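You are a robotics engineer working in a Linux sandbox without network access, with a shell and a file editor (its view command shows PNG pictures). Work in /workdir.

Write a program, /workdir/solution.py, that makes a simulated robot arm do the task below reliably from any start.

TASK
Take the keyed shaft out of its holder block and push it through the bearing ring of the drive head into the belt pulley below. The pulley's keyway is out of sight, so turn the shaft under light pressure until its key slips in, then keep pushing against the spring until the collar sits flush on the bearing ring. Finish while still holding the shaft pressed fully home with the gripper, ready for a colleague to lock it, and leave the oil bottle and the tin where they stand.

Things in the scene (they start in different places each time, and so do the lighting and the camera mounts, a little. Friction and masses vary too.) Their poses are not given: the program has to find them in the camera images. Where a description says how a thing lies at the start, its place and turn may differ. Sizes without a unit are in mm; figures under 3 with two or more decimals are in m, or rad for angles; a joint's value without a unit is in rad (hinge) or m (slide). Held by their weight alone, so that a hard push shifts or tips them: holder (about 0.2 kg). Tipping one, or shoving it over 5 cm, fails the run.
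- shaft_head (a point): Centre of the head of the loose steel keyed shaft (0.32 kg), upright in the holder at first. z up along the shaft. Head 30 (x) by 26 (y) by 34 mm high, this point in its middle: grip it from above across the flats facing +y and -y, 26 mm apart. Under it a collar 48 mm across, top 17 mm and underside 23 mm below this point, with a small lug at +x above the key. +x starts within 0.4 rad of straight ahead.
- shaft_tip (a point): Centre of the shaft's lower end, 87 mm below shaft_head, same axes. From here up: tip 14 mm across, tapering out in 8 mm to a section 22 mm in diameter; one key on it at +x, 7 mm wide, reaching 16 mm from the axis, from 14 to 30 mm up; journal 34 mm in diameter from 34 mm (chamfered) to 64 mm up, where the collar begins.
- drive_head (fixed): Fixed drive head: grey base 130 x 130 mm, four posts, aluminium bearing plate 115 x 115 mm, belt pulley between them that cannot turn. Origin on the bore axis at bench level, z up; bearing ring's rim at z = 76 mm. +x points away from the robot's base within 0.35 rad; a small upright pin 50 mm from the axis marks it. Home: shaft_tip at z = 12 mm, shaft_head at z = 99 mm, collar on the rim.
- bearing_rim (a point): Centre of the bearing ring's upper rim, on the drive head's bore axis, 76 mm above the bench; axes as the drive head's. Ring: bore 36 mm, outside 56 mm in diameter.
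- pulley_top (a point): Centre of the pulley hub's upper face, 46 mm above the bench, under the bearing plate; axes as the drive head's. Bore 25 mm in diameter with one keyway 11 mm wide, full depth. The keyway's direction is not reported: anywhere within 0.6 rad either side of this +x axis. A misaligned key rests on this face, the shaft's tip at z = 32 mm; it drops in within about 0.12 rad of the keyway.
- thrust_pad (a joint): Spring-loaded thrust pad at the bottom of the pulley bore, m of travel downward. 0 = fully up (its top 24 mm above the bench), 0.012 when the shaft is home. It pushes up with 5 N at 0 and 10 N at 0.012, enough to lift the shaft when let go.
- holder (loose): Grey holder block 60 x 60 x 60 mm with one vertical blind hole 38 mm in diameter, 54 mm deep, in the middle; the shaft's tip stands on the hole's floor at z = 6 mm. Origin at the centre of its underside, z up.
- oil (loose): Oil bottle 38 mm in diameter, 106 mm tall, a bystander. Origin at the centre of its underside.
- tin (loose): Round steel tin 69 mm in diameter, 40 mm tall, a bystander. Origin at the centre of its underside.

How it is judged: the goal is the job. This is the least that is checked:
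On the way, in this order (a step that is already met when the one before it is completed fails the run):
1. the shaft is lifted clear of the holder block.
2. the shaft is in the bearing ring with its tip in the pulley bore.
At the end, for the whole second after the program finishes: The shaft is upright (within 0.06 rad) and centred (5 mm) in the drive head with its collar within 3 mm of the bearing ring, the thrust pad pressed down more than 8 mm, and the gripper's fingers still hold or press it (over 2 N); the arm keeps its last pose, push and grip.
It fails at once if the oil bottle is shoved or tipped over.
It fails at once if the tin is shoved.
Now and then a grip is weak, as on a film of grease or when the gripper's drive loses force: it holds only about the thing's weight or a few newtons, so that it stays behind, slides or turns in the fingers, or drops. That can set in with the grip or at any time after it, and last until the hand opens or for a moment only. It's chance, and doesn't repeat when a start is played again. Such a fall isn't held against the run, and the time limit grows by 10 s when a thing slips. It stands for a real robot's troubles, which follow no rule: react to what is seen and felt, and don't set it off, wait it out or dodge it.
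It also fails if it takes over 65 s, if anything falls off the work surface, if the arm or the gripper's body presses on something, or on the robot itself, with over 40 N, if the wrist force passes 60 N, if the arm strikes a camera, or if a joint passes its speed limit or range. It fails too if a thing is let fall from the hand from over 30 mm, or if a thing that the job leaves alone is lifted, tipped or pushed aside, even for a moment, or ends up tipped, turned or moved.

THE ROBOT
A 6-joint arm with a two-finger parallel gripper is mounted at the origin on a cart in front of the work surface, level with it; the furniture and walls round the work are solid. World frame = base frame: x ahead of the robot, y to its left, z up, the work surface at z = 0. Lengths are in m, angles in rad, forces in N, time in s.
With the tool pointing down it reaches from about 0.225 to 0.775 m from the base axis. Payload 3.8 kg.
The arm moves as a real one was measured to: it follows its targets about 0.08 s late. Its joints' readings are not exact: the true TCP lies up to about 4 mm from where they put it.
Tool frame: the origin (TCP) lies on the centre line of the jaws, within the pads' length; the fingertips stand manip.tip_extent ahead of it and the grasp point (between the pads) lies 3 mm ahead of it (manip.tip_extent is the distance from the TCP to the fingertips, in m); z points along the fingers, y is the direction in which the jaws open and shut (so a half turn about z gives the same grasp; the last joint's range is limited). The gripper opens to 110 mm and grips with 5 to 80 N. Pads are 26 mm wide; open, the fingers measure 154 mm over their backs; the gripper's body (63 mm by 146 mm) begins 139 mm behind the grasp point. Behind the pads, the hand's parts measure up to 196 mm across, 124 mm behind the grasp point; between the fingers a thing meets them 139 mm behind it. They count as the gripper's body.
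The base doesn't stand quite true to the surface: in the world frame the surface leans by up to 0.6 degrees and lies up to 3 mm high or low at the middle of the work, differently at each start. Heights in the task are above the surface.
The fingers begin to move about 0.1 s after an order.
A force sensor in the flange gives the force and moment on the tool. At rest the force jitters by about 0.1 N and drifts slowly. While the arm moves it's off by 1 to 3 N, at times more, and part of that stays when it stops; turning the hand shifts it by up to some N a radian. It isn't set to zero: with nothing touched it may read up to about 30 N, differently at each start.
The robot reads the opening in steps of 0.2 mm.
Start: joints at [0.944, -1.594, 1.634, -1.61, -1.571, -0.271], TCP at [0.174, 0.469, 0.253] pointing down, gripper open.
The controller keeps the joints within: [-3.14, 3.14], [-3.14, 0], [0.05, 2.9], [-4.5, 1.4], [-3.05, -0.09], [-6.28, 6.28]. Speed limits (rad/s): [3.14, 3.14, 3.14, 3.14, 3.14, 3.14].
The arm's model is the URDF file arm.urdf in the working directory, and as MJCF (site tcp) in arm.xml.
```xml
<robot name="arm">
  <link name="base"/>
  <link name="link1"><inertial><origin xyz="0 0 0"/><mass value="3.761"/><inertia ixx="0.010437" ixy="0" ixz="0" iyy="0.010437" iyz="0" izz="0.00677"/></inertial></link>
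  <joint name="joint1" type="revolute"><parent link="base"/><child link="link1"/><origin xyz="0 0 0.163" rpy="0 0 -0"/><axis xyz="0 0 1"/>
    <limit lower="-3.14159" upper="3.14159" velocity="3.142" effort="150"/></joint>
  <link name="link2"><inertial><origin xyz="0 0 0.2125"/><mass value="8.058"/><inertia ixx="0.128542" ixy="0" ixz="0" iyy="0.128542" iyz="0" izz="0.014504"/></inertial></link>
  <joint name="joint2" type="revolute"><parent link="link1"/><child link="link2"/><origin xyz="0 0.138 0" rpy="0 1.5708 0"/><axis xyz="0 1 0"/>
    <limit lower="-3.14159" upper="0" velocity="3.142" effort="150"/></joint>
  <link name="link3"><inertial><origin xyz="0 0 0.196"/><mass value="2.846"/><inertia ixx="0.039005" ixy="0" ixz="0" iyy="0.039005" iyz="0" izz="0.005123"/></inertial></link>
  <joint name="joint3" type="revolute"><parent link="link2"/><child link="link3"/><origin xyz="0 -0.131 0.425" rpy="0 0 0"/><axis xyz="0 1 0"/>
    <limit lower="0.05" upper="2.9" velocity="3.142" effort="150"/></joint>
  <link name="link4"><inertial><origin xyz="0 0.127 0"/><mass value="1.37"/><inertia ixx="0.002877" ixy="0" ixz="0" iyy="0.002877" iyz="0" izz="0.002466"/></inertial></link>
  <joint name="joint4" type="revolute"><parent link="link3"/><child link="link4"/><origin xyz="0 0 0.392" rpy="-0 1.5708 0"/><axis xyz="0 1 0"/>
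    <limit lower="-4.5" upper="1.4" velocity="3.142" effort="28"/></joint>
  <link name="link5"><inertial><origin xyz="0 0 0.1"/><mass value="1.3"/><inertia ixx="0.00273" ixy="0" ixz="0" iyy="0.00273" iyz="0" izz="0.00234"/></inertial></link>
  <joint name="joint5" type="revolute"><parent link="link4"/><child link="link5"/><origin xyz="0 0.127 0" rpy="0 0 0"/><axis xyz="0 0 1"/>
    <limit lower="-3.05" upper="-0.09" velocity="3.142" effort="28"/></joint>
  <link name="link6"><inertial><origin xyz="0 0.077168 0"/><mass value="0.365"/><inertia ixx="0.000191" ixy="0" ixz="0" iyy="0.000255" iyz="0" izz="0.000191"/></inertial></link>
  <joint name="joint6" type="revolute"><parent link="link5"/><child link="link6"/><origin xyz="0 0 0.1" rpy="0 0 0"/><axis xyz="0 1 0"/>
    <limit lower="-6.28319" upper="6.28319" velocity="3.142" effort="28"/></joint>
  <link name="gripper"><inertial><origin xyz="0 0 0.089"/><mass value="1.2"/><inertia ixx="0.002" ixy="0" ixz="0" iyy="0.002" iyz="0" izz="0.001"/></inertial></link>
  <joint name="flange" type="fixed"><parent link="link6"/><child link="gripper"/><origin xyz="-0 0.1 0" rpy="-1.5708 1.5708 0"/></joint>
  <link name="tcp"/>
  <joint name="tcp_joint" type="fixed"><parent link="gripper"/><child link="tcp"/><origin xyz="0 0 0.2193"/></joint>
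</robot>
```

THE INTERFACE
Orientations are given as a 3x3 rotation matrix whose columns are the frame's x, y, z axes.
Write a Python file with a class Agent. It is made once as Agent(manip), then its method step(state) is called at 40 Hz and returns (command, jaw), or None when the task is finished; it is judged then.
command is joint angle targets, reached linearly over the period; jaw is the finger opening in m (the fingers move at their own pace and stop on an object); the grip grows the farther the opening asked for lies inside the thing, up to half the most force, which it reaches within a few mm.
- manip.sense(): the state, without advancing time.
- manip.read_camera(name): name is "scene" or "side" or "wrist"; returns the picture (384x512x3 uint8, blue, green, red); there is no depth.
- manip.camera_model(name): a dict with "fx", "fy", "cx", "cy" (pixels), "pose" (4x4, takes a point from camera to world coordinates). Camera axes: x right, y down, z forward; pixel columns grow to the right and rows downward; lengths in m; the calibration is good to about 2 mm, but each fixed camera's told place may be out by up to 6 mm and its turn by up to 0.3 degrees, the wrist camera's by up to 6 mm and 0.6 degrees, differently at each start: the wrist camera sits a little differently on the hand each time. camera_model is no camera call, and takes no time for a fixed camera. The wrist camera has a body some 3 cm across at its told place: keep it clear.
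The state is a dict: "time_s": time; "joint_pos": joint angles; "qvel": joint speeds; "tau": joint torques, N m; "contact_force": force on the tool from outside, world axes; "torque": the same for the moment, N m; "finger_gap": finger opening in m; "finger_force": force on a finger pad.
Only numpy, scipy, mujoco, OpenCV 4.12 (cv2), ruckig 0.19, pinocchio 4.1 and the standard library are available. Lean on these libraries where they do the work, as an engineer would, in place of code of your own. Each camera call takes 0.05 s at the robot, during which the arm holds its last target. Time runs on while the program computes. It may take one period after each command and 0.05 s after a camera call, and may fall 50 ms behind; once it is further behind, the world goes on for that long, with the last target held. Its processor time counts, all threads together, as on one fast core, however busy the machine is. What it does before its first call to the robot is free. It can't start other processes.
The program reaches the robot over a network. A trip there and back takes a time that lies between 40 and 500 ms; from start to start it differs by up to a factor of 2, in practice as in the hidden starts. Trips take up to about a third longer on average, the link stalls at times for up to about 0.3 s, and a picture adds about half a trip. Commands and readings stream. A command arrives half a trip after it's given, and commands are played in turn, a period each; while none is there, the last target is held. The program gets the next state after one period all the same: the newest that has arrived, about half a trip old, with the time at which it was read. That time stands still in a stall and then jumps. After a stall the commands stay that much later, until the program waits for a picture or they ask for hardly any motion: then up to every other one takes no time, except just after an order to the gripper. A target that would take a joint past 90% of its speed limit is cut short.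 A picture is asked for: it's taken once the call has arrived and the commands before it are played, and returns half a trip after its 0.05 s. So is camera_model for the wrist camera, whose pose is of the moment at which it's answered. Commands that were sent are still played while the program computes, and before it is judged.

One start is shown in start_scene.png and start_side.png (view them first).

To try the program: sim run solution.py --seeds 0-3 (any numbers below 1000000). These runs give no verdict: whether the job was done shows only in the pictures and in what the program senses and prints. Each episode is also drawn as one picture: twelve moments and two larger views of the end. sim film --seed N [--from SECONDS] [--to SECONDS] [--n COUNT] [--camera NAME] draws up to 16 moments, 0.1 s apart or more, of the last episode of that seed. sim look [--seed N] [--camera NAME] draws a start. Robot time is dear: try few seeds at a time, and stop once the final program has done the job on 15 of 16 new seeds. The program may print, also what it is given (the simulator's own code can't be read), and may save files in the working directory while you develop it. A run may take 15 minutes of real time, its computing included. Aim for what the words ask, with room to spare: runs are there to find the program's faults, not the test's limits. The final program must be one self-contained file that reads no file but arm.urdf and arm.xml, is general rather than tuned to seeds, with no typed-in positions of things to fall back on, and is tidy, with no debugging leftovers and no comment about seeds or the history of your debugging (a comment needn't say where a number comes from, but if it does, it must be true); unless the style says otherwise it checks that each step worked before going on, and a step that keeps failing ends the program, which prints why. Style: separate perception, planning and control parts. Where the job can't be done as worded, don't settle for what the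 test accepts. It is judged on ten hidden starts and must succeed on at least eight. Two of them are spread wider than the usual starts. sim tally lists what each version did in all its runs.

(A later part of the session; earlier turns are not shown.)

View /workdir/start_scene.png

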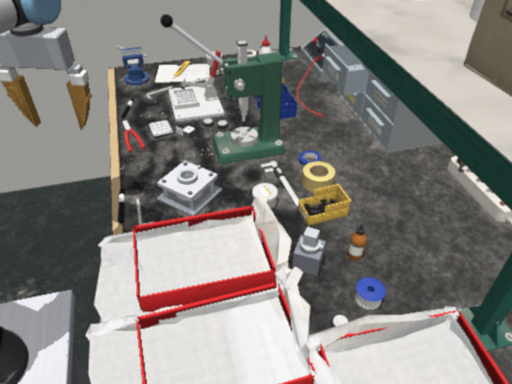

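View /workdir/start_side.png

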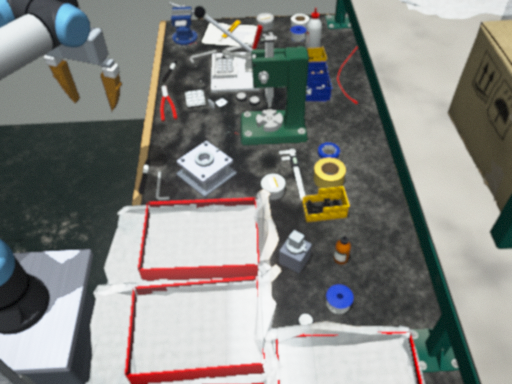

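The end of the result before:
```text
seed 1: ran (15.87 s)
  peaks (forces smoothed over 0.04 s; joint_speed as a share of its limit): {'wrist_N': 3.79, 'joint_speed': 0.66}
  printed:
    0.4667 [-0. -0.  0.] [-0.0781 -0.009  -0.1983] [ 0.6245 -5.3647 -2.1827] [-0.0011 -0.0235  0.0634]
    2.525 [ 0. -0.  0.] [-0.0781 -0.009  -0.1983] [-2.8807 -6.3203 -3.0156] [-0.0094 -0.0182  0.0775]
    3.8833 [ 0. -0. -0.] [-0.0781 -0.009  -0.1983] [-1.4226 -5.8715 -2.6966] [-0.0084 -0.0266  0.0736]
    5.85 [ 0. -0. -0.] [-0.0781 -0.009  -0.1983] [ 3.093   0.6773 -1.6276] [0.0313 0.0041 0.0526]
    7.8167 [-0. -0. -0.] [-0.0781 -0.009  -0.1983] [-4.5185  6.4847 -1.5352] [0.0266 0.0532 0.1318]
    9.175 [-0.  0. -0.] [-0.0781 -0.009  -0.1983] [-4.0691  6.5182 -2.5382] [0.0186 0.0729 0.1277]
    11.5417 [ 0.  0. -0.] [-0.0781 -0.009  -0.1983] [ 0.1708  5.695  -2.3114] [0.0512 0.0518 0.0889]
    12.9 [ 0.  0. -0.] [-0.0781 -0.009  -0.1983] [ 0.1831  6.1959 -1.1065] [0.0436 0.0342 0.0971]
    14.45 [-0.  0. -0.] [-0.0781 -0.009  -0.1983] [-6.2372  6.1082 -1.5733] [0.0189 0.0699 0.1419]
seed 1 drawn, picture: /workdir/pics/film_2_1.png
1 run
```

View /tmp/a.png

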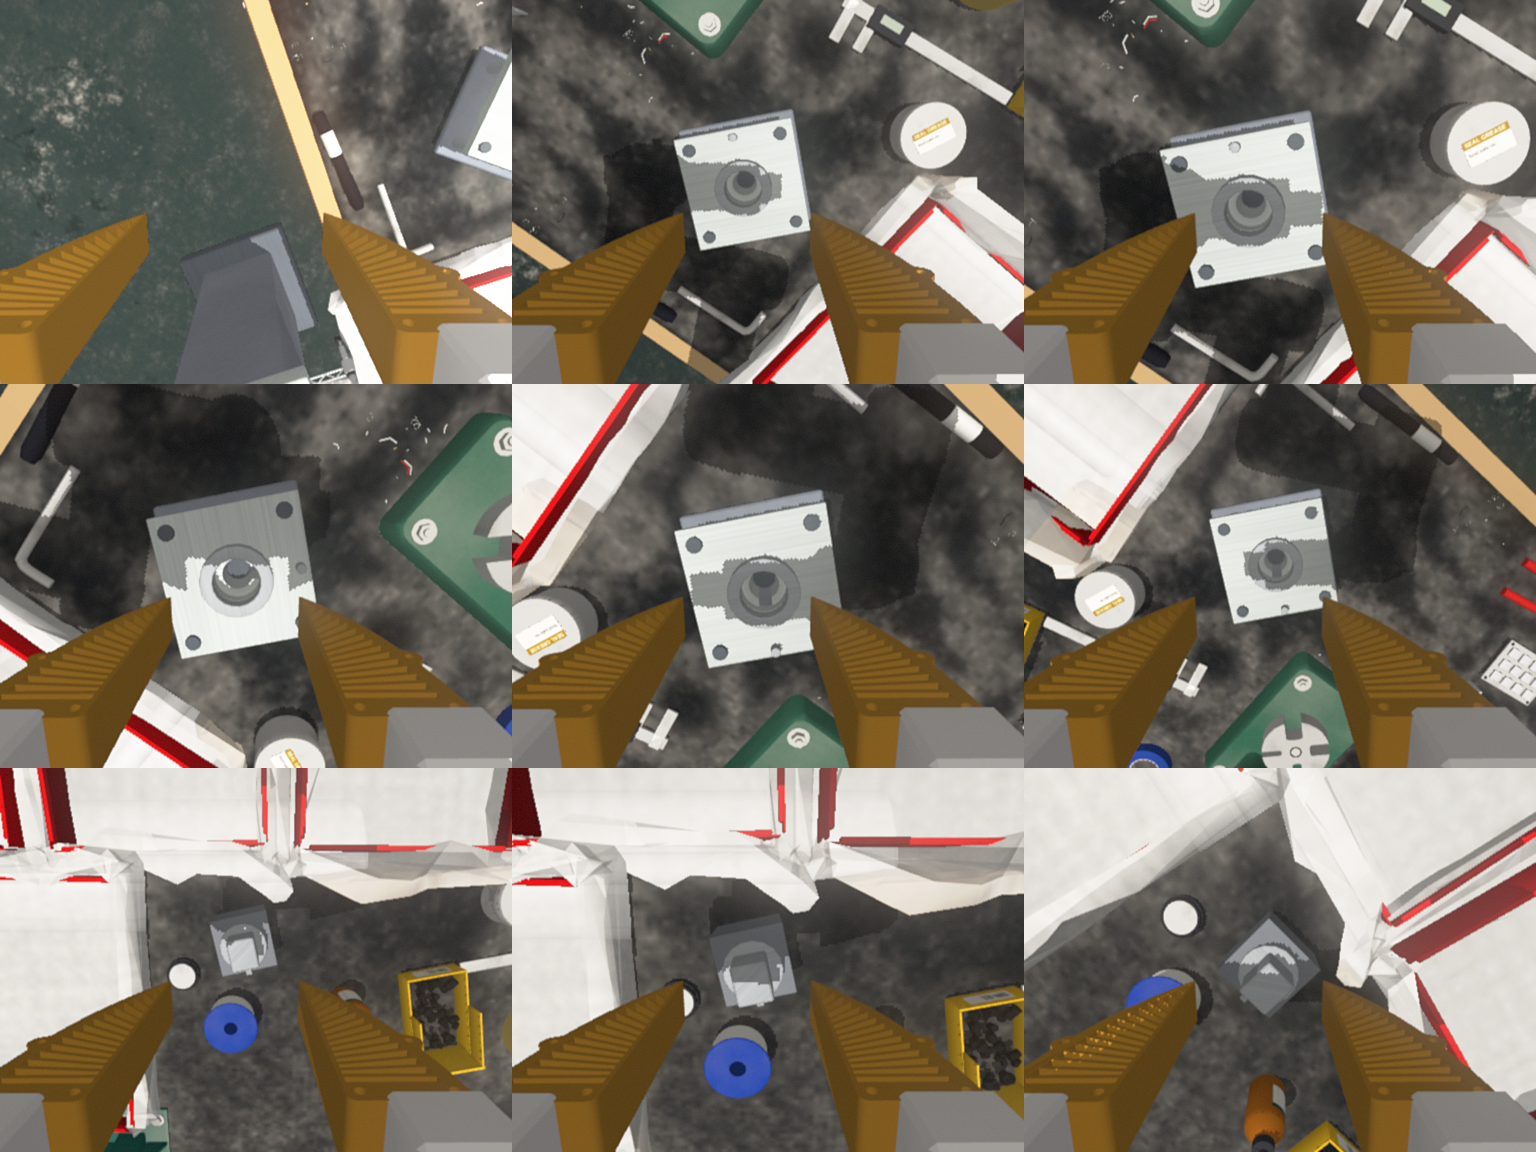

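```bash
cd /workdir; python -c "
import pickle,cv2,numpy as np
o,l=pickle.load(open('data/c1.pkl','rb'))
def c(i,x,y,r): return cv2.resize(o[i]['im'][y-r:y+r,x-r:x+r],(520,520),interpolation=cv2.INTER_CUBIC)
cv2.imwrite('/tmp/a.png',np.vstack([np.hstack([c(4,222,200,100),c(5,235,190,100),c(6,248,195,100)]),np.hstack([c(8,243,175,50),c(9,240,195,60),c(10,246,195,60)])]))"
```

View /tmp/a.png

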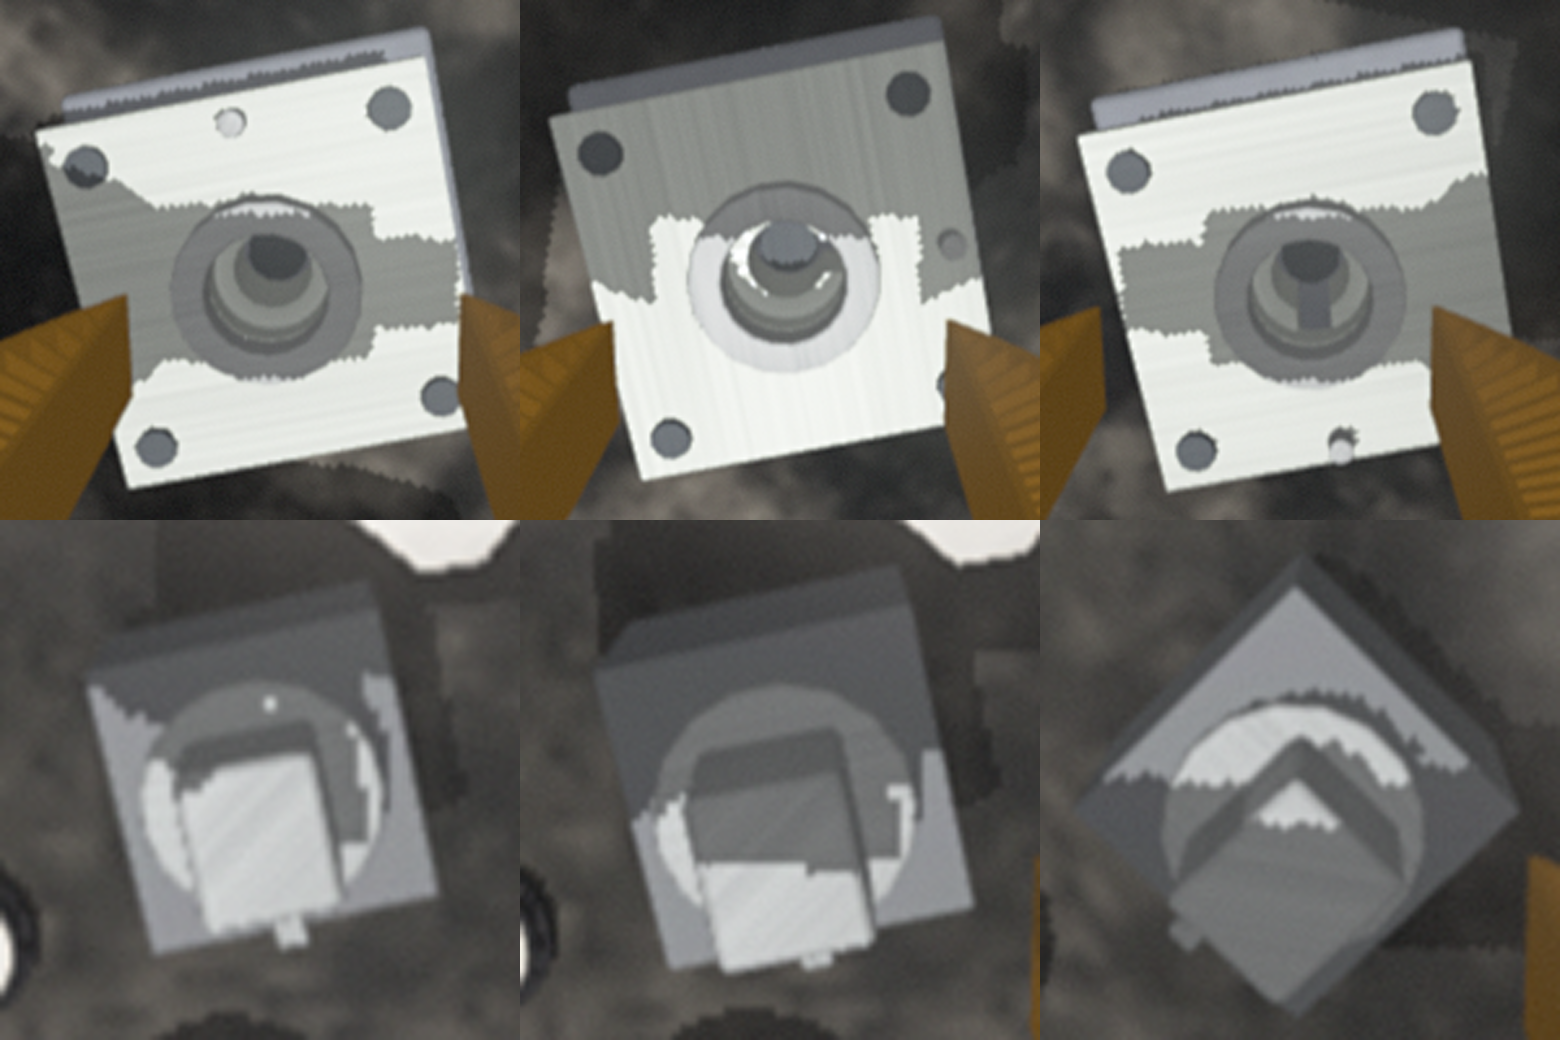

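```bash
cd /workdir; cat > dev/perc.py <<'E'
import cv2
import mujoco
import numpy as np
from scipy.ndimage import map_coordinates, maximum_filter
from scipy.optimize import least_squares
from scipy.spatial.transform import Rotation

cv2.setNumThreads(1)
MM = 1e-3


def frame(position=(0, 0, 0), yaw=0.0):
    """Homogeneous transform of an upright frame."""
    c, s = np.cos(yaw), np.sin(yaw)
    pose = np.eye(4)
    pose[:2, :2] = [[c, -s], [s, c]]
    pose[:3, 3] = position
    return pose


def nudged(pose, delta):
    """The pose shifted by delta[:3] and turned by the rotation vector delta[3:], in its own axes."""
    step = np.eye(4)
    step[:3, :3] = cv2.Rodrigues(np.asarray(delta[3:], float))[0]
    step[:3, 3] = delta[:3]
    return pose @ step


def offset(origin, pose):
    """Inverse of nudged: the delta that takes origin to pose."""
    step = np.linalg.solve(origin, pose)
    return np.r_[step[:3, 3], Rotation.from_matrix(step[:3, :3]).as_rotvec()]


def yaw_of(pose):
    return np.arctan2(pose[1, 0], pose[0, 0])


def wrap(angle, period=2 * np.pi):
    return (angle + period / 2) % period - period / 2


class Shape:
    """Edge samples of a rigid thing, and the solids that may hide them. Built in mm, kept in m."""

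    def __init__(self, spacing):
        self.spacing = spacing
        self.points = np.empty((0, 3))
        self.tangents = np.empty((0, 3))
        self.solids = []

    def line(self, start, end):
        start, end = np.array(start, float), np.array(end, float)
        length = np.linalg.norm(end - start)
        count = max(2, round(length / self.spacing))
        along = np.linspace(2.0, length - 2.0, count)[:, None] / length
        self._add(start + along * (end - start), np.tile((end - start) / length, (count, 1)))
        return self

    def rectangle(self, half_x, half_y, z):
        corners = [(half_x, half_y, z), (-half_x, half_y, z), (-half_x, -half_y, z), (half_x, -half_y, z)]
        for k in range(4):
            self.line(corners[k - 1], corners[k])
        return self

    def circle(self, radius, z, x=0.0, y=0.0):
        angles = np.linspace(0, 2 * np.pi, max(8, round(2 * np.pi * radius / self.spacing)), endpoint=False)
        c, s = np.cos(angles), np.sin(angles)
        self._add(np.c_[x + radius * c, y + radius * s, 0 * c + z], np.c_[-s, c, 0 * c])
        return self

    def box(self, half_x, half_y, bottom, top, uprights=False):
        self.solids.append((np.array([half_x, half_y]) * MM, bottom * MM, top * MM))
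        if uprights:
            for x in (-half_x, half_x):
                for y in (-half_y, half_y):
                    self.line((x, y, bottom), (x, y, top))
        return self.rectangle(half_x, half_y, top)

    def cylinder(self, radius, bottom, top):
        self.solids.append((radius * MM, bottom * MM, top * MM))
        return self.circle(radius, top)

    def _add(self, points, tangents):
        self.points = np.vstack([self.points, points * MM])
        self.tangents = np.vstack([self.tangents, tangents])

    def hides(self, points, eye):
        """Which of the points are hidden from the eye; both are in this shape's frame."""
        skin = 0.05 * MM
        rays = eye - points + 1e-12
        hidden = np.zeros(len(points), bool)
        for size, bottom, top in self.solids:
            ends = (np.array([[bottom + skin], [top - skin]]) - points[:, 2]) / rays[:, 2]
            enter, leave = np.maximum(ends.min(0), 0), ends.max(0)
            if np.ndim(size):
                ends = (np.array([skin - size, size - skin])[:, None] - points[:, :2]) / rays[:, :2]
                enter, leave = np.maximum(enter, ends.min(0).max(1)), np.minimum(leave, ends.max(0).min(1))
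                hidden |= enter < leave
            else:
                flat = rays[:, :2]
                nearest = np.clip(-(points[:, :2] * flat).sum(1) / (flat ** 2).sum(1), enter, leave)
                gap = np.linalg.norm(points[:, :2] + nearest[:, None] * flat, axis=1)
                hidden |= (enter < leave) & (gap < size - skin)
        return hidden


def drive_shape(spacing, PT=68, BT=70, BR=6, BP=45):
    shape = Shape(spacing).box(57.5, 57.5, PT-8, PT).cylinder(28, PT, 76).circle(18, 76)
    for x in (-BP, BP):
        for y in (-BP, BP):
            shape.circle(BR, BT, x, y)
    return shape


def shaft_shape(spacing):
    """Origin at the centre of the head."""
    return Shape(spacing).box(15, 13, -17, 17, uprights=True).rectangle(15, 13, -17).cylinder(24, -23, -17)


def holder_shape(spacing):
    return Shape(spacing).box(30, 30, 0, 60, uprights=True).rectangle(30, 30, 0)


class View:
    """One picture. The camera is at base @ mount; base is the tool pose for the wrist camera."""
    BINS = 8
    ZOOM = 2

    def __init__(self, image, model, base, mount):
        self.image, self.base, self.mount = image, base, mount
        self.focal = np.array([model["fx"], model["fy"]])
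        self.centre = np.array([model["cx"], model["cy"]])
        colour = cv2.GaussianBlur(image.astype(np.float32), (0, 0), 0.6)
        self.grey = colour.mean(2)
        tinted = np.ptp(colour, axis=2) > 12 + 0.3 * colour.max(2)
        self.tinted = cv2.dilate(tinted.astype(np.uint8), np.ones((3, 3), np.uint8)) > 0

    @property
    def camera(self):
        return self.base @ self.mount

    def pixels(self, points, to_camera):
        local = points @ to_camera[:3, :3].T + to_camera[:3, 3]
        return local[:, :2] / local[:, 2:] * self.focal + self.centre

    def outline(self, shape, pose, camera, blockers=()):
        """Visible edge samples: their points in the shape's frame, pixels and unit normals in the picture."""
        seen = np.ones(len(shape.points), bool)
        for other, other_pose in [(shape, pose), *blockers]:
            relative = np.linalg.solve(other_pose, pose)
            eye = np.linalg.solve(other_pose, camera[:, 3])[:3]
            seen &= ~other.hides(shape.points @ relative[:3, :3].T + relative[:3, 3], eye)
        points = shape.points[seen]
        to_camera = np.linalg.solve(camera, pose)
        pixels = self.pixels(points, to_camera)
        along = self.pixels(points + MM * shape.tangents[seen], to_camera) - pixels
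        length = np.linalg.norm(along, axis=1)
        keep = length > 0.3 * length.max(initial=0)
        return points[keep], pixels[keep], along[keep, ::-1] * [-1, 1] / length[keep, None]

    def edge_maps(self, slack):
        """For each edge direction, how edge-like the picture is (0 to 1), widened by slack pixels."""
        level = np.log(cv2.resize(self.grey, None, fx=self.ZOOM, fy=self.ZOOM, interpolation=cv2.INTER_LINEAR) + 20)
        gx, gy = (cv2.Sobel(level, cv2.CV_32F, dx, 1 - dx, scale=self.ZOOM / 8) for dx in (1, 0))
        size, angle = cv2.cartToPolar(gx, gy)
        strength = size ** 2 / (size ** 2 + 0.03 ** 2)
        strength[cv2.resize(self.tinted.astype(np.uint8), None, fx=self.ZOOM, fy=self.ZOOM) > 0] = 0
        width = 2 * round(slack * self.ZOOM) + 1
        maps = []
        for k in range(self.BINS):
            agreement = np.maximum(np.cos(2 * angle - np.float32(2 * np.pi * k / self.BINS)), 0) ** 2
            maps.append(cv2.dilate(strength * agreement, np.ones((width, width), np.uint8)))
        maps = np.array(maps)
        return maps - 0.7 * cv2.blur(maps.mean(0), (15, 15))

    def nearest_edges(self, pixels, normals, reach):
        """Signed distance along each normal to the likeliest edge within reach pixels, and its weight."""
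        step = 0.5
        steps = np.arange(-reach - 1, reach + 1.01, step)
        line = pixels[:, None] + steps[:, None] * normals[:, None]
        sideways = (normals[:, ::-1] * [-1, 1])[:, None]
        strips = np.array([map_coordinates(self.grey, (line + k * sideways).T[::-1], order=1, mode="nearest").T
                           for k in (-1, 0, 1)])
        profile = strips.mean(0)
        slope = np.abs(profile[:, 2:] - profile[:, :-2])
        skew = np.abs(strips[2] - strips[0])[:, 2:-2] / 2
        before, here, after = slope[:, :-2], slope[:, 1:-1], slope[:, 2:]
        contrast = here / (profile[:, 2:-2] + 20)
        merit = contrast ** 2 / (contrast ** 2 + 0.025 ** 2)
        merit *= (here >= before) & (here > after) & (skew < 0.5 * here)
        best = np.argmax(merit * np.exp(-(steps[2:-2] / reach) ** 2), axis=1)
        at = np.arange(len(pixels)), best
        bend = np.minimum(before[at] - 2 * here[at] + after[at], -1e-6)
        distance = steps[2:-2][best] + step * np.clip((before[at] - after[at]) / (2 * bend), -0.5, 0.5)
        return distance, merit[at]

    def usable(self, pixels, tinted_too=False):
        u, v = np.round(pixels).astype(int).T
        height, width = self.grey.shape
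        inside = (u > 4) & (u < width - 5) & (v > 4) & (v < height - 5)
        return inside if tinted_too else inside & ~self.tinted[v % height, u % width]


def match_scores(view, maps, shape, poses, xs, ys, blockers=(), tile=0.12):
    """Edge score of a shape for each pose in poses, shifted to every (x, y) of a grid: array [pose, x, y]."""
    _, height, width = maps.shape
    camera = view.camera
    to_camera = np.linalg.inv(camera)
    scores = np.zeros((len(poses), len(xs), len(ys)), np.float32)
    split = lambda v: np.array_split(np.arange(len(v)), int(np.ceil((v[-1] - v[0]) / tile)))
    z = poses[0][2, 3] + shape.points[:, 2].mean()
    for ix in split(xs):
        for iy in split(ys):
            grid = np.stack(np.meshgrid(xs[ix], ys[iy], [z], indexing="ij"), -1).reshape(-1, 3)
            anchors = view.pixels(grid, to_camera)
            inside = view.usable(anchors, tinted_too=True)
            if not inside.any():
                continue
            middle = grid.mean(0)
            shifts = np.round(view.ZOOM * (anchors - view.pixels(middle[None], to_camera))).astype(np.int32)
            shifts = shifts[:, 1] * width + shifts[:, 0]
            place = frame((*middle[:2], 0))
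            others = [(other, place @ pose) for other, pose in blockers]
            for k, pose in enumerate(poses):
                _, pixels, normals = view.outline(shape, place @ pose, camera, others)
                u, v = np.round(view.ZOOM * (pixels + 0.5) - 0.5).astype(np.int32).T
                bins = np.round(np.arctan2(normals[:, 1], normals[:, 0]) / np.pi * view.BINS).astype(np.int32)
                index = (bins % view.BINS * height + v) * width + u
                score = maps.take(index[:, None] + shifts, mode="clip").mean(0) * inside
                scores[k, ix[0]:ix[-1] + 1, iy[0]:iy[-1] + 1] = score.reshape(len(ix), len(iy))
    return scores
E
cat > /tmp/t1.py <<'E'
import sys,pickle,time;sys.path.insert(0,'dev')
from perc import *
np.set_printoptions(precision=4,suppress=True,linewidth=150)
o,l=pickle.load(open('data/c1.pkl','rb'))
V=[View(x['im'],x['cam'],x['T'] if x['name']=='wrist' else np.eye(4),np.linalg.solve(x['T'],x['cam']['pose']) if x['name']=='wrist' else x['cam']['pose']) for x in o]
xs=np.arange(.25,.8,.004);ys=np.arange(-.4,.65,.004)
rows=[]
for v in V[:2]:
    t=time.time();m=v.edge_maps(0);print(time.time()-t)
    d=match_scores(v,m,drive_shape(10),[frame(yaw=a) for a in np.arange(0,np.pi/2,.1)],xs,ys).max(0);print(time.time()-t)
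    sh=shaft_shape(6);ho=holder_shape(10)
    s=match_scores(v,m,sh,[frame((0,0,.093),a) for a in np.arange(-.45,.5,.225)],xs,ys).max(0)
    h=match_scores(v,m,ho,[frame((0,0,0),a) for a in np.arange(0,np.pi/2,.13)],xs,ys,[(sh,frame((0,0,.093)))]).max(0);print(time.time()-t)
    for a in (d,s,h,s+h):
        pk=np.argwhere(a==maximum_filter(a,11));pk=sorted(pk,key=lambda p:-a[tuple(p)])[:3];print([(round(xs[i],3).item(),round(ys[j],3).item(),round(float(a[i,j]),2)) for i,j in pk])
# overlay
m0=V[4]
xs=np.arange(.47,.52,.001);ys=np.arange(.385,.435,.001)
for v in V[3:8]:
    A=np.arange(.3,1.1,.02);d=match_scores(v,v.edge_maps(.5),drive_shape(5),[frame(yaw=a) for a in A],xs,ys);k,i,j=np.unravel_index(d.argmax(),d.shape);print(A[k],xs[i],ys[j],d.max())
xs=np.arange(.67,.72,.001);ys=np.arange(-.04,.01,.001)
for v in V[8:]:
    A=np.arange(-.5,.5,.04);d=match_scores(v,v.edge_maps(.5),shaft_shape(3),[frame((0,0,.093),a) for a in A],xs,ys);k,i,j=np.unravel_index(d.argmax(),d.shape);print(A[k],xs[i],ys[j],d.max())
E
python /tmp/t1.py
```

```text
0.1220545768737793
0.3913576602935791
0.6222903728485107
[(0.49, 0.412, 0.49), (0.49, 0.632, 0.24), (0.594, 0.64, 0.24)]
[(0.698, -0.016, 0.45), (0.602, -0.104, 0.36), (0.634, 0.088, 0.32)]
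[(0.698, -0.012, 0.48), (0.694, 0.648, 0.38), (0.666, 0.136, 0.37)]
[(0.694, -0.016, 0.89), (0.706, 0.648, 0.51), (0.634, -0.12, 0.49)]
0.03207802772521973
0.3407745361328125
0.6071186065673828
[(0.49, 0.408, 0.49), (0.614, 0.648, 0.25), (0.51, 0.648, 0.24)]
[(0.694, -0.016, 0.4), (0.666, 0.648, 0.34), (0.586, 0.508, 0.32)]
[(0.694, -0.016, 0.5), (0.542, 0.596, 0.44), (0.626, 0.144, 0.44)]
[(0.694, -0.016, 0.9), (0.626, 0.144, 0.59), (0.518, 0.648, 0.51)]
0.8800000000000006 0.485 0.41800000000000004 0.67208886
0.8800000000000006 0.485 0.41800000000000004 0.56197125
0.8800000000000006 0.486 0.41500000000000004 0.6089905
0.8800000000000006 0.49 0.41600000000000004 0.56704015
0.8800000000000006 0.491 0.41500000000000004 0.62607545
0.21999999999999964 0.6940000000000001 -0.01799999999999998 0.59869
0.25999999999999956 0.6940000000000001 -0.01699999999999998 0.567821
0.21999999999999964 0.6950000000000001 -0.013999999999999978 0.6261286
```

```bash
cd /workdir; cat >> dev/perc.py <<'E'


class Body:
    """A pose estimate with a Gaussian prior. If held, the pose is in the tool frame, else in the world."""

    def __init__(self, shape, pose, sigma, held=False, tinted=False):
        self.shape, self.pose, self.prior, self.sigma = shape, pose, pose, np.array(sigma)
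        self.held, self.tinted = held, tinted
        self.support = 0.0

    def placed(self, view):
        return view.base @ self.pose if self.held else self.pose


def fit_edges(scenes, mount=None, reaches=(4, 3, 2, 1.5)):
    """Fit the bodies to the edges in (view, bodies) pairs; mount, a Body, is the camera's pose on the hand.

    Sets each body's pose, and its support: the share of its visible outline that lies on an edge.
    """
    bodies = list(dict.fromkeys(body for _, group in scenes for body in group))
    free = bodies + ([mount] if mount else [])
    for reach in reaches:
        matches = []
        for view, group in scenes:
            camera = view.base @ mount.pose if mount else view.camera
            for body in group:
                blockers = [(other.shape, other.placed(view)) for other in group if other is not body]
                points, pixels, normals = view.outline(body.shape, body.placed(view), camera, blockers)
                use = view.usable(pixels, body.tinted)
                if use.any():
                    distance, weight = view.nearest_edges(pixels[use], normals[use], reach)
                    target = (pixels[use] * normals[use]).sum(1) + distance
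                    matches.append((view, body, points[use], normals[use], target, weight))

        def errors(x):
            poses = {body: nudged(body.prior, body.sigma * d) for body, d in zip(free, x.reshape(-1, 6))}
            found = []
            for view, body, points, normals, target, _ in matches:
                camera = poses[mount] if mount else view.mount
                to_camera = np.linalg.solve(camera if body.held else view.base @ camera, poses[body])
                found.append((view.pixels(points, to_camera) * normals).sum(1) - target)
            return found

        x = np.concatenate([offset(body.prior, body.pose) / body.sigma for body in free])
        if matches:
            error = np.concatenate(errors(x))
            weight = np.concatenate([match[-1] for match in matches])
            jacobian = np.array([np.concatenate(errors(x + d)) - error for d in 1e-3 * np.eye(len(x))]).T / 1e-3
            change = np.zeros_like(x)
            for _ in range(6):
                robust = weight / (1 + ((error + jacobian @ change) / (0.5 * reach)) ** 2) ** 2
                weighted = jacobian.T * robust
                change = -np.linalg.solve(weighted @ jacobian + np.eye(len(x)), weighted @ error + x)
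            x += change
        for body, d in zip(free, x.reshape(-1, 6)):
            body.pose = nudged(body.prior, body.sigma * d)
    remaining = errors(x)
    for body in bodies:
        hits = [match[-1] * (np.abs(e) < 0.8) for match, e in zip(matches, remaining) if match[1] is body]
        body.support = np.concatenate(hits).mean() if hits else 0.0
    return matches, remaining
E
cat > dev/viz.py <<'E'
import cv2,numpy as np
def draw(view,group,r=90,size=520,camera=None):
    camera=view.camera if camera is None else camera
    b=group[0];c=view.pixels(b.shape.points,np.linalg.solve(camera,b.placed(view))).mean(0).astype(int)
    k=size/(2*r);A=np.array([[k,0,-(c[0]-r)*k],[0,k,-(c[1]-r)*k]])
    im=cv2.warpAffine(view.image,A,(size,size),flags=cv2.INTER_CUBIC)
    for b in group:
        _,px,n=view.outline(b.shape,b.placed(view),camera,[(o.shape,o.placed(view)) for o in group if o is not b])
        for p,u in zip(px,view.usable(px,b.tinted)): cv2.circle(im,tuple(np.round((A@[*p,1])*8).astype(int).tolist()),10,(0,0,255) if u else (255,0,0),-1,cv2.LINE_AA,3)
    return im
def sheet(ims,n,f='/tmp/a.png'):
    ims=list(ims)
    while len(ims)%n: ims.append(ims[0]*0)
    cv2.imwrite(f,np.vstack([np.hstack(ims[i:i+n]) for i in range(0,len(ims),n)]))
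E
cat > /tmp/t2.py <<'E'
exec(open('/tmp/t1.py').read().split('xs=np')[0])
from viz import *
def run(**k):
    d=Body(drive_shape(4,**k),frame((.488,.416,0),.88),[.02,.02,.004,.007,.007,.1])
    mt=Body(None,V[2].mount,[.003]*3+[.006]*3)
    m,r=fit_edges([(v,[d]) for v in V[3:8]],mt,(6,4,3,2,1.5,1.5))
    e=np.concatenate(r);w=np.concatenate([x[-1] for x in m])
    print(k,round(d.support,3),round(np.average(np.minimum(abs(e),1),weights=w),4),d.pose[:3,3],d.pose[:2,2],offset(mt.prior,mt.pose)*1e3)
    return d,mt
t=time.time();d,mt=run();print(time.time()-t)
for PT in (64,66,68,70,72):
  for dB in (0,2,4): run(PT=PT,BT=PT+dB)
for v in V[2:]: v.mount=mt.pose
s=Body(shaft_shape(2.5),frame((.694,-.017,.093),.22),[.02,.02,.004,.007,.007,.3]);h=Body(holder_shape(4),frame((.694,-.017,0),.22),[.02,.02,.004,.007,.007,.3])
fit_edges([(v,[s,h]) for v in V[8:]]);print(s.pose,h.pose,s.support,h.support)
sheet([draw(v,[d],100) for v in V[4:7]]+[draw(v,[s,h],60) for v in V[8:]],3)
E
python /tmp/t2.py
```

View /tmp/a.png

```text
{} 0.758 0.3812 [ 0.4869  0.4166 -0.0039] [0.0086 0.0044] [ 1.8967 -0.5606 -2.3894  4.2772  2.4842  0.0379]
0.04222297668457031
{'PT': 64, 'BT': 64} 0.803 0.3515 [ 0.487   0.4165 -0.0014] [0.0079 0.0065] [ 1.9357 -1.0886 -1.0938  3.8123  2.4131  0.0141]
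{'PT': 64, 'BT': 66} 0.806 0.3494 [ 0.487   0.4166 -0.0014] [0.0082 0.0063] [ 1.909  -1.159  -1.1     3.5457  2.5042  0.0473]
{'PT': 64, 'BT': 68} 0.797 0.3553 [ 0.487   0.4166 -0.0014] [0.0077 0.0066] [ 1.9613 -1.2399 -1.132   3.2405  2.327  -0.0101]
{'PT': 66, 'BT': 66} 0.781 0.3684 [ 0.4869  0.4166 -0.0026] [0.008  0.0059] [ 1.9434 -0.8366 -1.7327  4.0352  2.3683 -0.0021]
{'PT': 66, 'BT': 68} 0.782 0.3673 [ 0.4869  0.4166 -0.0026] [0.0083 0.0056] [ 1.9008 -0.9137 -1.7408  3.7462  2.5046  0.0473]
{'PT': 66, 'BT': 70} 0.766 0.3739 [ 0.487   0.4166 -0.0027] [0.0079 0.0058] [ 1.9621 -0.9733 -1.7676  3.5193  2.3021 -0.0196]
{'PT': 68, 'BT': 68} 0.76 0.3836 [ 0.4869  0.4166 -0.0039] [0.0083 0.0047] [ 1.9375 -0.478  -2.3799  4.588   2.3544 -0.0099]
{'PT': 68, 'BT': 70} 0.758 0.3812 [ 0.4869  0.4166 -0.0039] [0.0086 0.0044] [ 1.8967 -0.5606 -2.3894  4.2772  2.4842  0.0379]
{'PT': 68, 'BT': 72} 0.746 0.3888 [ 0.4869  0.4166 -0.0039] [0.0082 0.0049] [ 1.9527 -0.6248 -2.4235  4.0406  2.3004 -0.0231]
{'PT': 70, 'BT': 70} 0.736 0.3843 [ 0.4869  0.4165 -0.0052] [0.008  0.0059] [ 1.9837 -0.3352 -3.1149  4.4643  2.2267 -0.0545]
{'PT': 70, 'BT': 72} 0.737 0.381 [ 0.4869  0.4165 -0.0052] [0.0082 0.0057] [ 1.9304 -0.4071 -3.1236  4.186   2.3969  0.0065]
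{'PT': 70, 'BT': 74} 0.727 0.386 [ 0.487   0.4165 -0.0053] [0.0076 0.006 ] [ 1.9865 -0.4931 -3.1612  3.8787  2.2183 -0.0522]
{'PT': 72, 'BT': 72} 0.753 0.3511 [ 0.4869  0.4165 -0.0066] [0.0075 0.0064] [ 1.9902 -0.3238 -3.8722  3.9989  2.2211 -0.0521]
{'PT': 72, 'BT': 74} 0.757 0.3479 [ 0.4869  0.4165 -0.0065] [0.0076 0.0062] [ 1.9345 -0.3837 -3.8775  3.7642  2.3965  0.0104]
{'PT': 72, 'BT': 76} 0.744 0.3516 [ 0.487   0.4165 -0.0066] [0.0071 0.0065] [ 2.0084 -0.4841 -3.9181  3.4106  2.1628 -0.0668]
[[ 0.9772 -0.2125  0.0048  0.693 ]
 [ 0.2125  0.9772 -0.0046 -0.014 ]
 [-0.0037  0.0055  1.      0.091 ]
 [ 0.      0.      0.      1.    ]] [[ 0.9773 -0.2116  0.0071  0.6912]
 [ 0.2116  0.9773  0.     -0.0143]
 [-0.007   0.0015  1.      0.0006]
 [ 0.      0.      0.      1.    ]] 0.5637163 0.87856716
```

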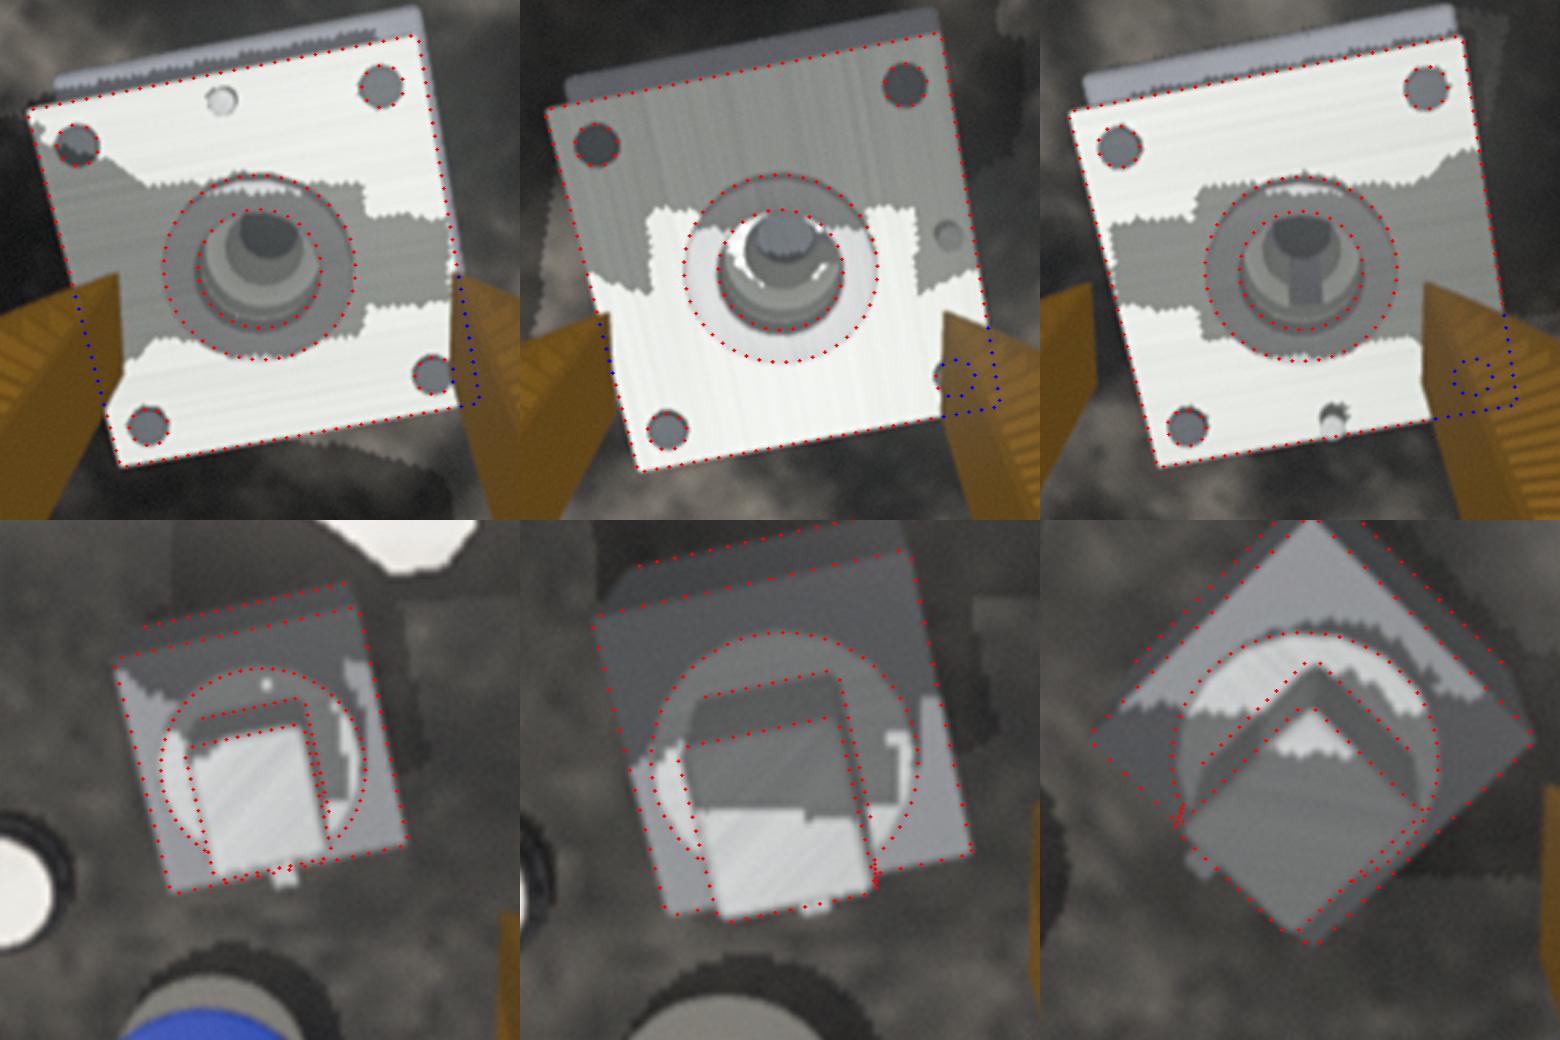

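```bash
cd /workdir; cat > /tmp/t3.py <<'E'
exec(open('/tmp/t1.py').read().split('xs=np')[0])
from viz import *
from scipy.optimize import minimize
def shp(sp,PT=62,dB=1,BR=6,BP=45,H=57.5,RO=28,RI=18):
    shape = Shape(sp).box(H,H, PT-8, PT).cylinder(RO, PT, 76).circle(RI, 76)
    for x in (-BP, BP):
        for y in (-BP, BP): shape.circle(BR, PT+dB, x, y)
    return shape
def run(f=1,pr=True,**k):
    for v in V[2:]: v.focal=np.array([o[2]['cam']['fx']]*2)*f
    d=Body(shp(4,**k),frame((.487,.4165,0),.88),[.02,.02,.004,.007,.007,.1])
    mt=Body(None,V[2].mount,[.003]*3+[.006]*3)
    m,r=fit_edges([(v,[d]) for v in V[3:8]],mt,(6,4,3,2,1.5,1.5))
    e=np.concatenate(r);w=np.concatenate([x[-1] for x in m])
    if pr:print(f,k,round(d.support,3),round(np.average(np.minimum(abs(e),1),weights=w),4),d.pose[:3,3],d.pose[:2,2],offset(mt.prior,mt.pose)*1e3)
    return d,mt
for PT in (54,56,58,60,62,64,66): run(PT=PT)
for k,vs in dict(dB=(0,2,3,4),BR=(5.5,6.5,7),BP=(44.5,45.5,46),H=(57,58),RO=(27.5,28.5,29),RI=(17.5,18.5,19,19.5,20),f=(.99,.995,1.005,1.01)).items():
    for x in vs: run(**{k:x})
d,mt=run()
for v in V[2:]: v.mount=mt.pose
ims=[]
for v,x in [(V[i],o[i]) for i in (2,5,9)]:
  g=x['st']['finger_gap']*500;print(g)
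  for s in (-1,1):
    f=Body(Shape(2).line((-13,s*g,22),(13,s*g,22)).line((-13,s*g,22),(-13,s*g,0)).line((13,s*g,22),(13,s*g,0)),np.eye(4),[1]*6,True,True)
    ims.append(draw(v,[f],40))
sheet(ims,3)
E
python /tmp/t3.py
```

View /tmp/a.png

```text
1 {'PT': 54} 0.699 0.3333 [0.4871 0.4166 0.0049] [0.0076 0.0062] [ 1.8211 -1.6055  2.4513  4.71    2.7052  0.1109]
1 {'PT': 56} 0.716 0.3321 [0.487  0.4166 0.0036] [0.0078 0.0063] [ 1.8332 -1.3817  1.755   4.9042  2.6731  0.0955]
1 {'PT': 58} 0.732 0.3407 [0.487  0.4166 0.0023] [0.0086 0.0061] [ 1.884  -1.315   1.0308  4.6271  2.5368  0.0503]
1 {'PT': 60} 0.756 0.3617 [0.487  0.4166 0.001 ] [0.009  0.0061] [ 1.8967 -1.2398  0.3006  4.3558  2.5116  0.043 ]
1 {'PT': 62} 0.794 0.348 [ 0.487   0.4165 -0.0003] [0.0083 0.0073] [ 1.8246 -0.9263 -0.3906  4.7732  2.7216  0.1126]
1 {'PT': 64} 0.811 0.3522 [ 0.487   0.4165 -0.0014] [0.0079 0.0065] [ 1.9033 -1.089  -1.09    3.7747  2.5023  0.0461]
1 {'PT': 66} 0.785 0.3706 [ 0.487   0.4166 -0.0026] [0.0081 0.0057] [ 1.8844 -0.8352 -1.7273  4.0032  2.5349  0.0568]
1 {'dB': 0} 0.788 0.3486 [ 0.487   0.4165 -0.0003] [0.0083 0.0072] [ 1.8642 -0.942  -0.3933  4.7619  2.6115  0.0743]
1 {'dB': 2} 0.793 0.3471 [ 0.487   0.4165 -0.0003] [0.0084 0.0071] [ 1.8231 -0.9931 -0.3988  4.5475  2.7379  0.1194]
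1 {'dB': 3} 0.785 0.3483 [ 0.487   0.4165 -0.0003] [0.0084 0.0068] [ 1.8552 -1.0717 -0.4224  4.2851  2.6356  0.0874]
1 {'dB': 4} 0.78 0.3543 [ 0.487   0.4165 -0.0003] [0.0079 0.0072] [ 1.8644 -1.0764 -0.4338  4.2498  2.6025  0.0758]
1 {'BR': 5.5} 0.719 0.4053 [ 0.487   0.4165 -0.0003] [0.0084 0.0069] [ 1.8601 -0.8874 -0.3619  4.8191  2.5688  0.0634]
1 {'BR': 6.5} 0.815 0.3173 [ 0.4869  0.4165 -0.0003] [0.0087 0.0074] [ 1.8656 -1.0976 -0.4323  4.3219  2.6464  0.0873]
1 {'BR': 7} 0.759 0.3851 [ 0.487   0.4165 -0.0003] [0.0085 0.0069] [ 1.8937 -0.9295 -0.3811  4.7221  2.4641  0.0293]
1 {'BP': 44.5} 0.782 0.3479 [ 0.487   0.4165 -0.0002] [0.0085 0.007 ] [ 1.8352 -0.885  -0.3318  4.78    2.6692  0.095 ]
1 {'BP': 45.5} 0.758 0.3662 [ 0.487   0.4165 -0.0003] [0.0086 0.0071] [ 1.8543 -1.0202 -0.4299  4.5593  2.6376  0.0865]
1 {'BP': 46} 0.733 0.3706 [ 0.487   0.4165 -0.0003] [0.0084 0.0069] [ 1.9057 -1.0018 -0.4169  4.5687  2.4618  0.0276]
1 {'H': 57} 0.741 0.383 [0.487  0.4165 0.0012] [0.0085 0.0064] [ 1.6633 -0.2742  0.6173  5.5955  2.9792  0.195 ]
1 {'H': 58} 0.813 0.3372 [ 0.4869  0.4166 -0.0017] [0.0082 0.0072] [ 2.093  -1.8275 -1.4293  3.2218  2.1764 -0.0649]
1 {'RO': 27.5} 0.833 0.3169 [ 0.487   0.4165 -0.0003] [0.0078 0.0074] [ 1.849  -0.8935 -0.382   4.8868  2.6638  0.0899]
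1 {'RO': 28.5} 0.758 0.3525 [ 0.487   0.4165 -0.0003] [0.0079 0.0072] [ 1.812  -0.8554 -0.3608  4.927   2.7506  0.1214]
1 {'RO': 29} 0.763 0.3261 [ 0.487   0.4165 -0.0003] [0.0077 0.0074] [ 1.7816 -0.8661 -0.3523  4.8869  2.8517  0.1555]
1 {'RI': 17.5} 0.771 0.3708 [ 0.4869  0.4166 -0.0001] [0.0092 0.0048] [ 1.9653 -1.2649 -0.3825  3.758   2.3131 -0.0194]
1 {'RI': 18.5} 0.757 0.3884 [ 0.487   0.4166 -0.0003] [0.0086 0.0059] [ 1.9144 -1.1583 -0.4281  4.0797  2.4611  0.0287]
1 {'RI': 19} 0.704 0.4104 [ 0.4869  0.4166 -0.0002] [0.0091 0.0054] [ 1.926  -1.2876 -0.4254  3.6674  2.4128  0.0176]
1 {'RI': 19.5} 0.69 0.384 [ 0.4869  0.4166 -0.0002] [0.0092 0.0054] [ 1.9541 -1.2838 -0.4138  3.6892  2.3268 -0.0118]
1 {'RI': 20} 0.685 0.36 [ 0.4869  0.4166 -0.0002] [0.0089 0.0054] [ 1.935  -1.223  -0.4035  3.8744  2.381   0.0049]
0.99 {} 0.8 0.3568 [0.487  0.4165 0.0016] [0.0082 0.0067] [ 1.7698 -0.7088  0.7564  4.1529  2.9645  0.1705]
0.995 {} 0.793 0.3505 [0.487  0.4165 0.0007] [0.0082 0.007 ] [ 1.7902 -0.8146  0.1834  4.472   2.8662  0.1497]
1.005 {} 0.795 0.3475 [ 0.487   0.4165 -0.0012] [0.0083 0.0075] [ 1.8675 -1.0596 -0.9696  5.0134  2.5551  0.0692]
1.01 {} 0.792 0.3483 [ 0.487   0.4165 -0.0022] [0.0084 0.0077] [ 1.8909 -1.1884 -1.5496  5.2729  2.4708  0.0511]
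1 {} 0.794 0.348 [ 0.487   0.4165 -0.0003] [0.0083 0.0073] [ 1.8246 -0.9263 -0.3906  4.7732  2.7216  0.1126]
55.242
39.995999999999995
39.995999999999995
```

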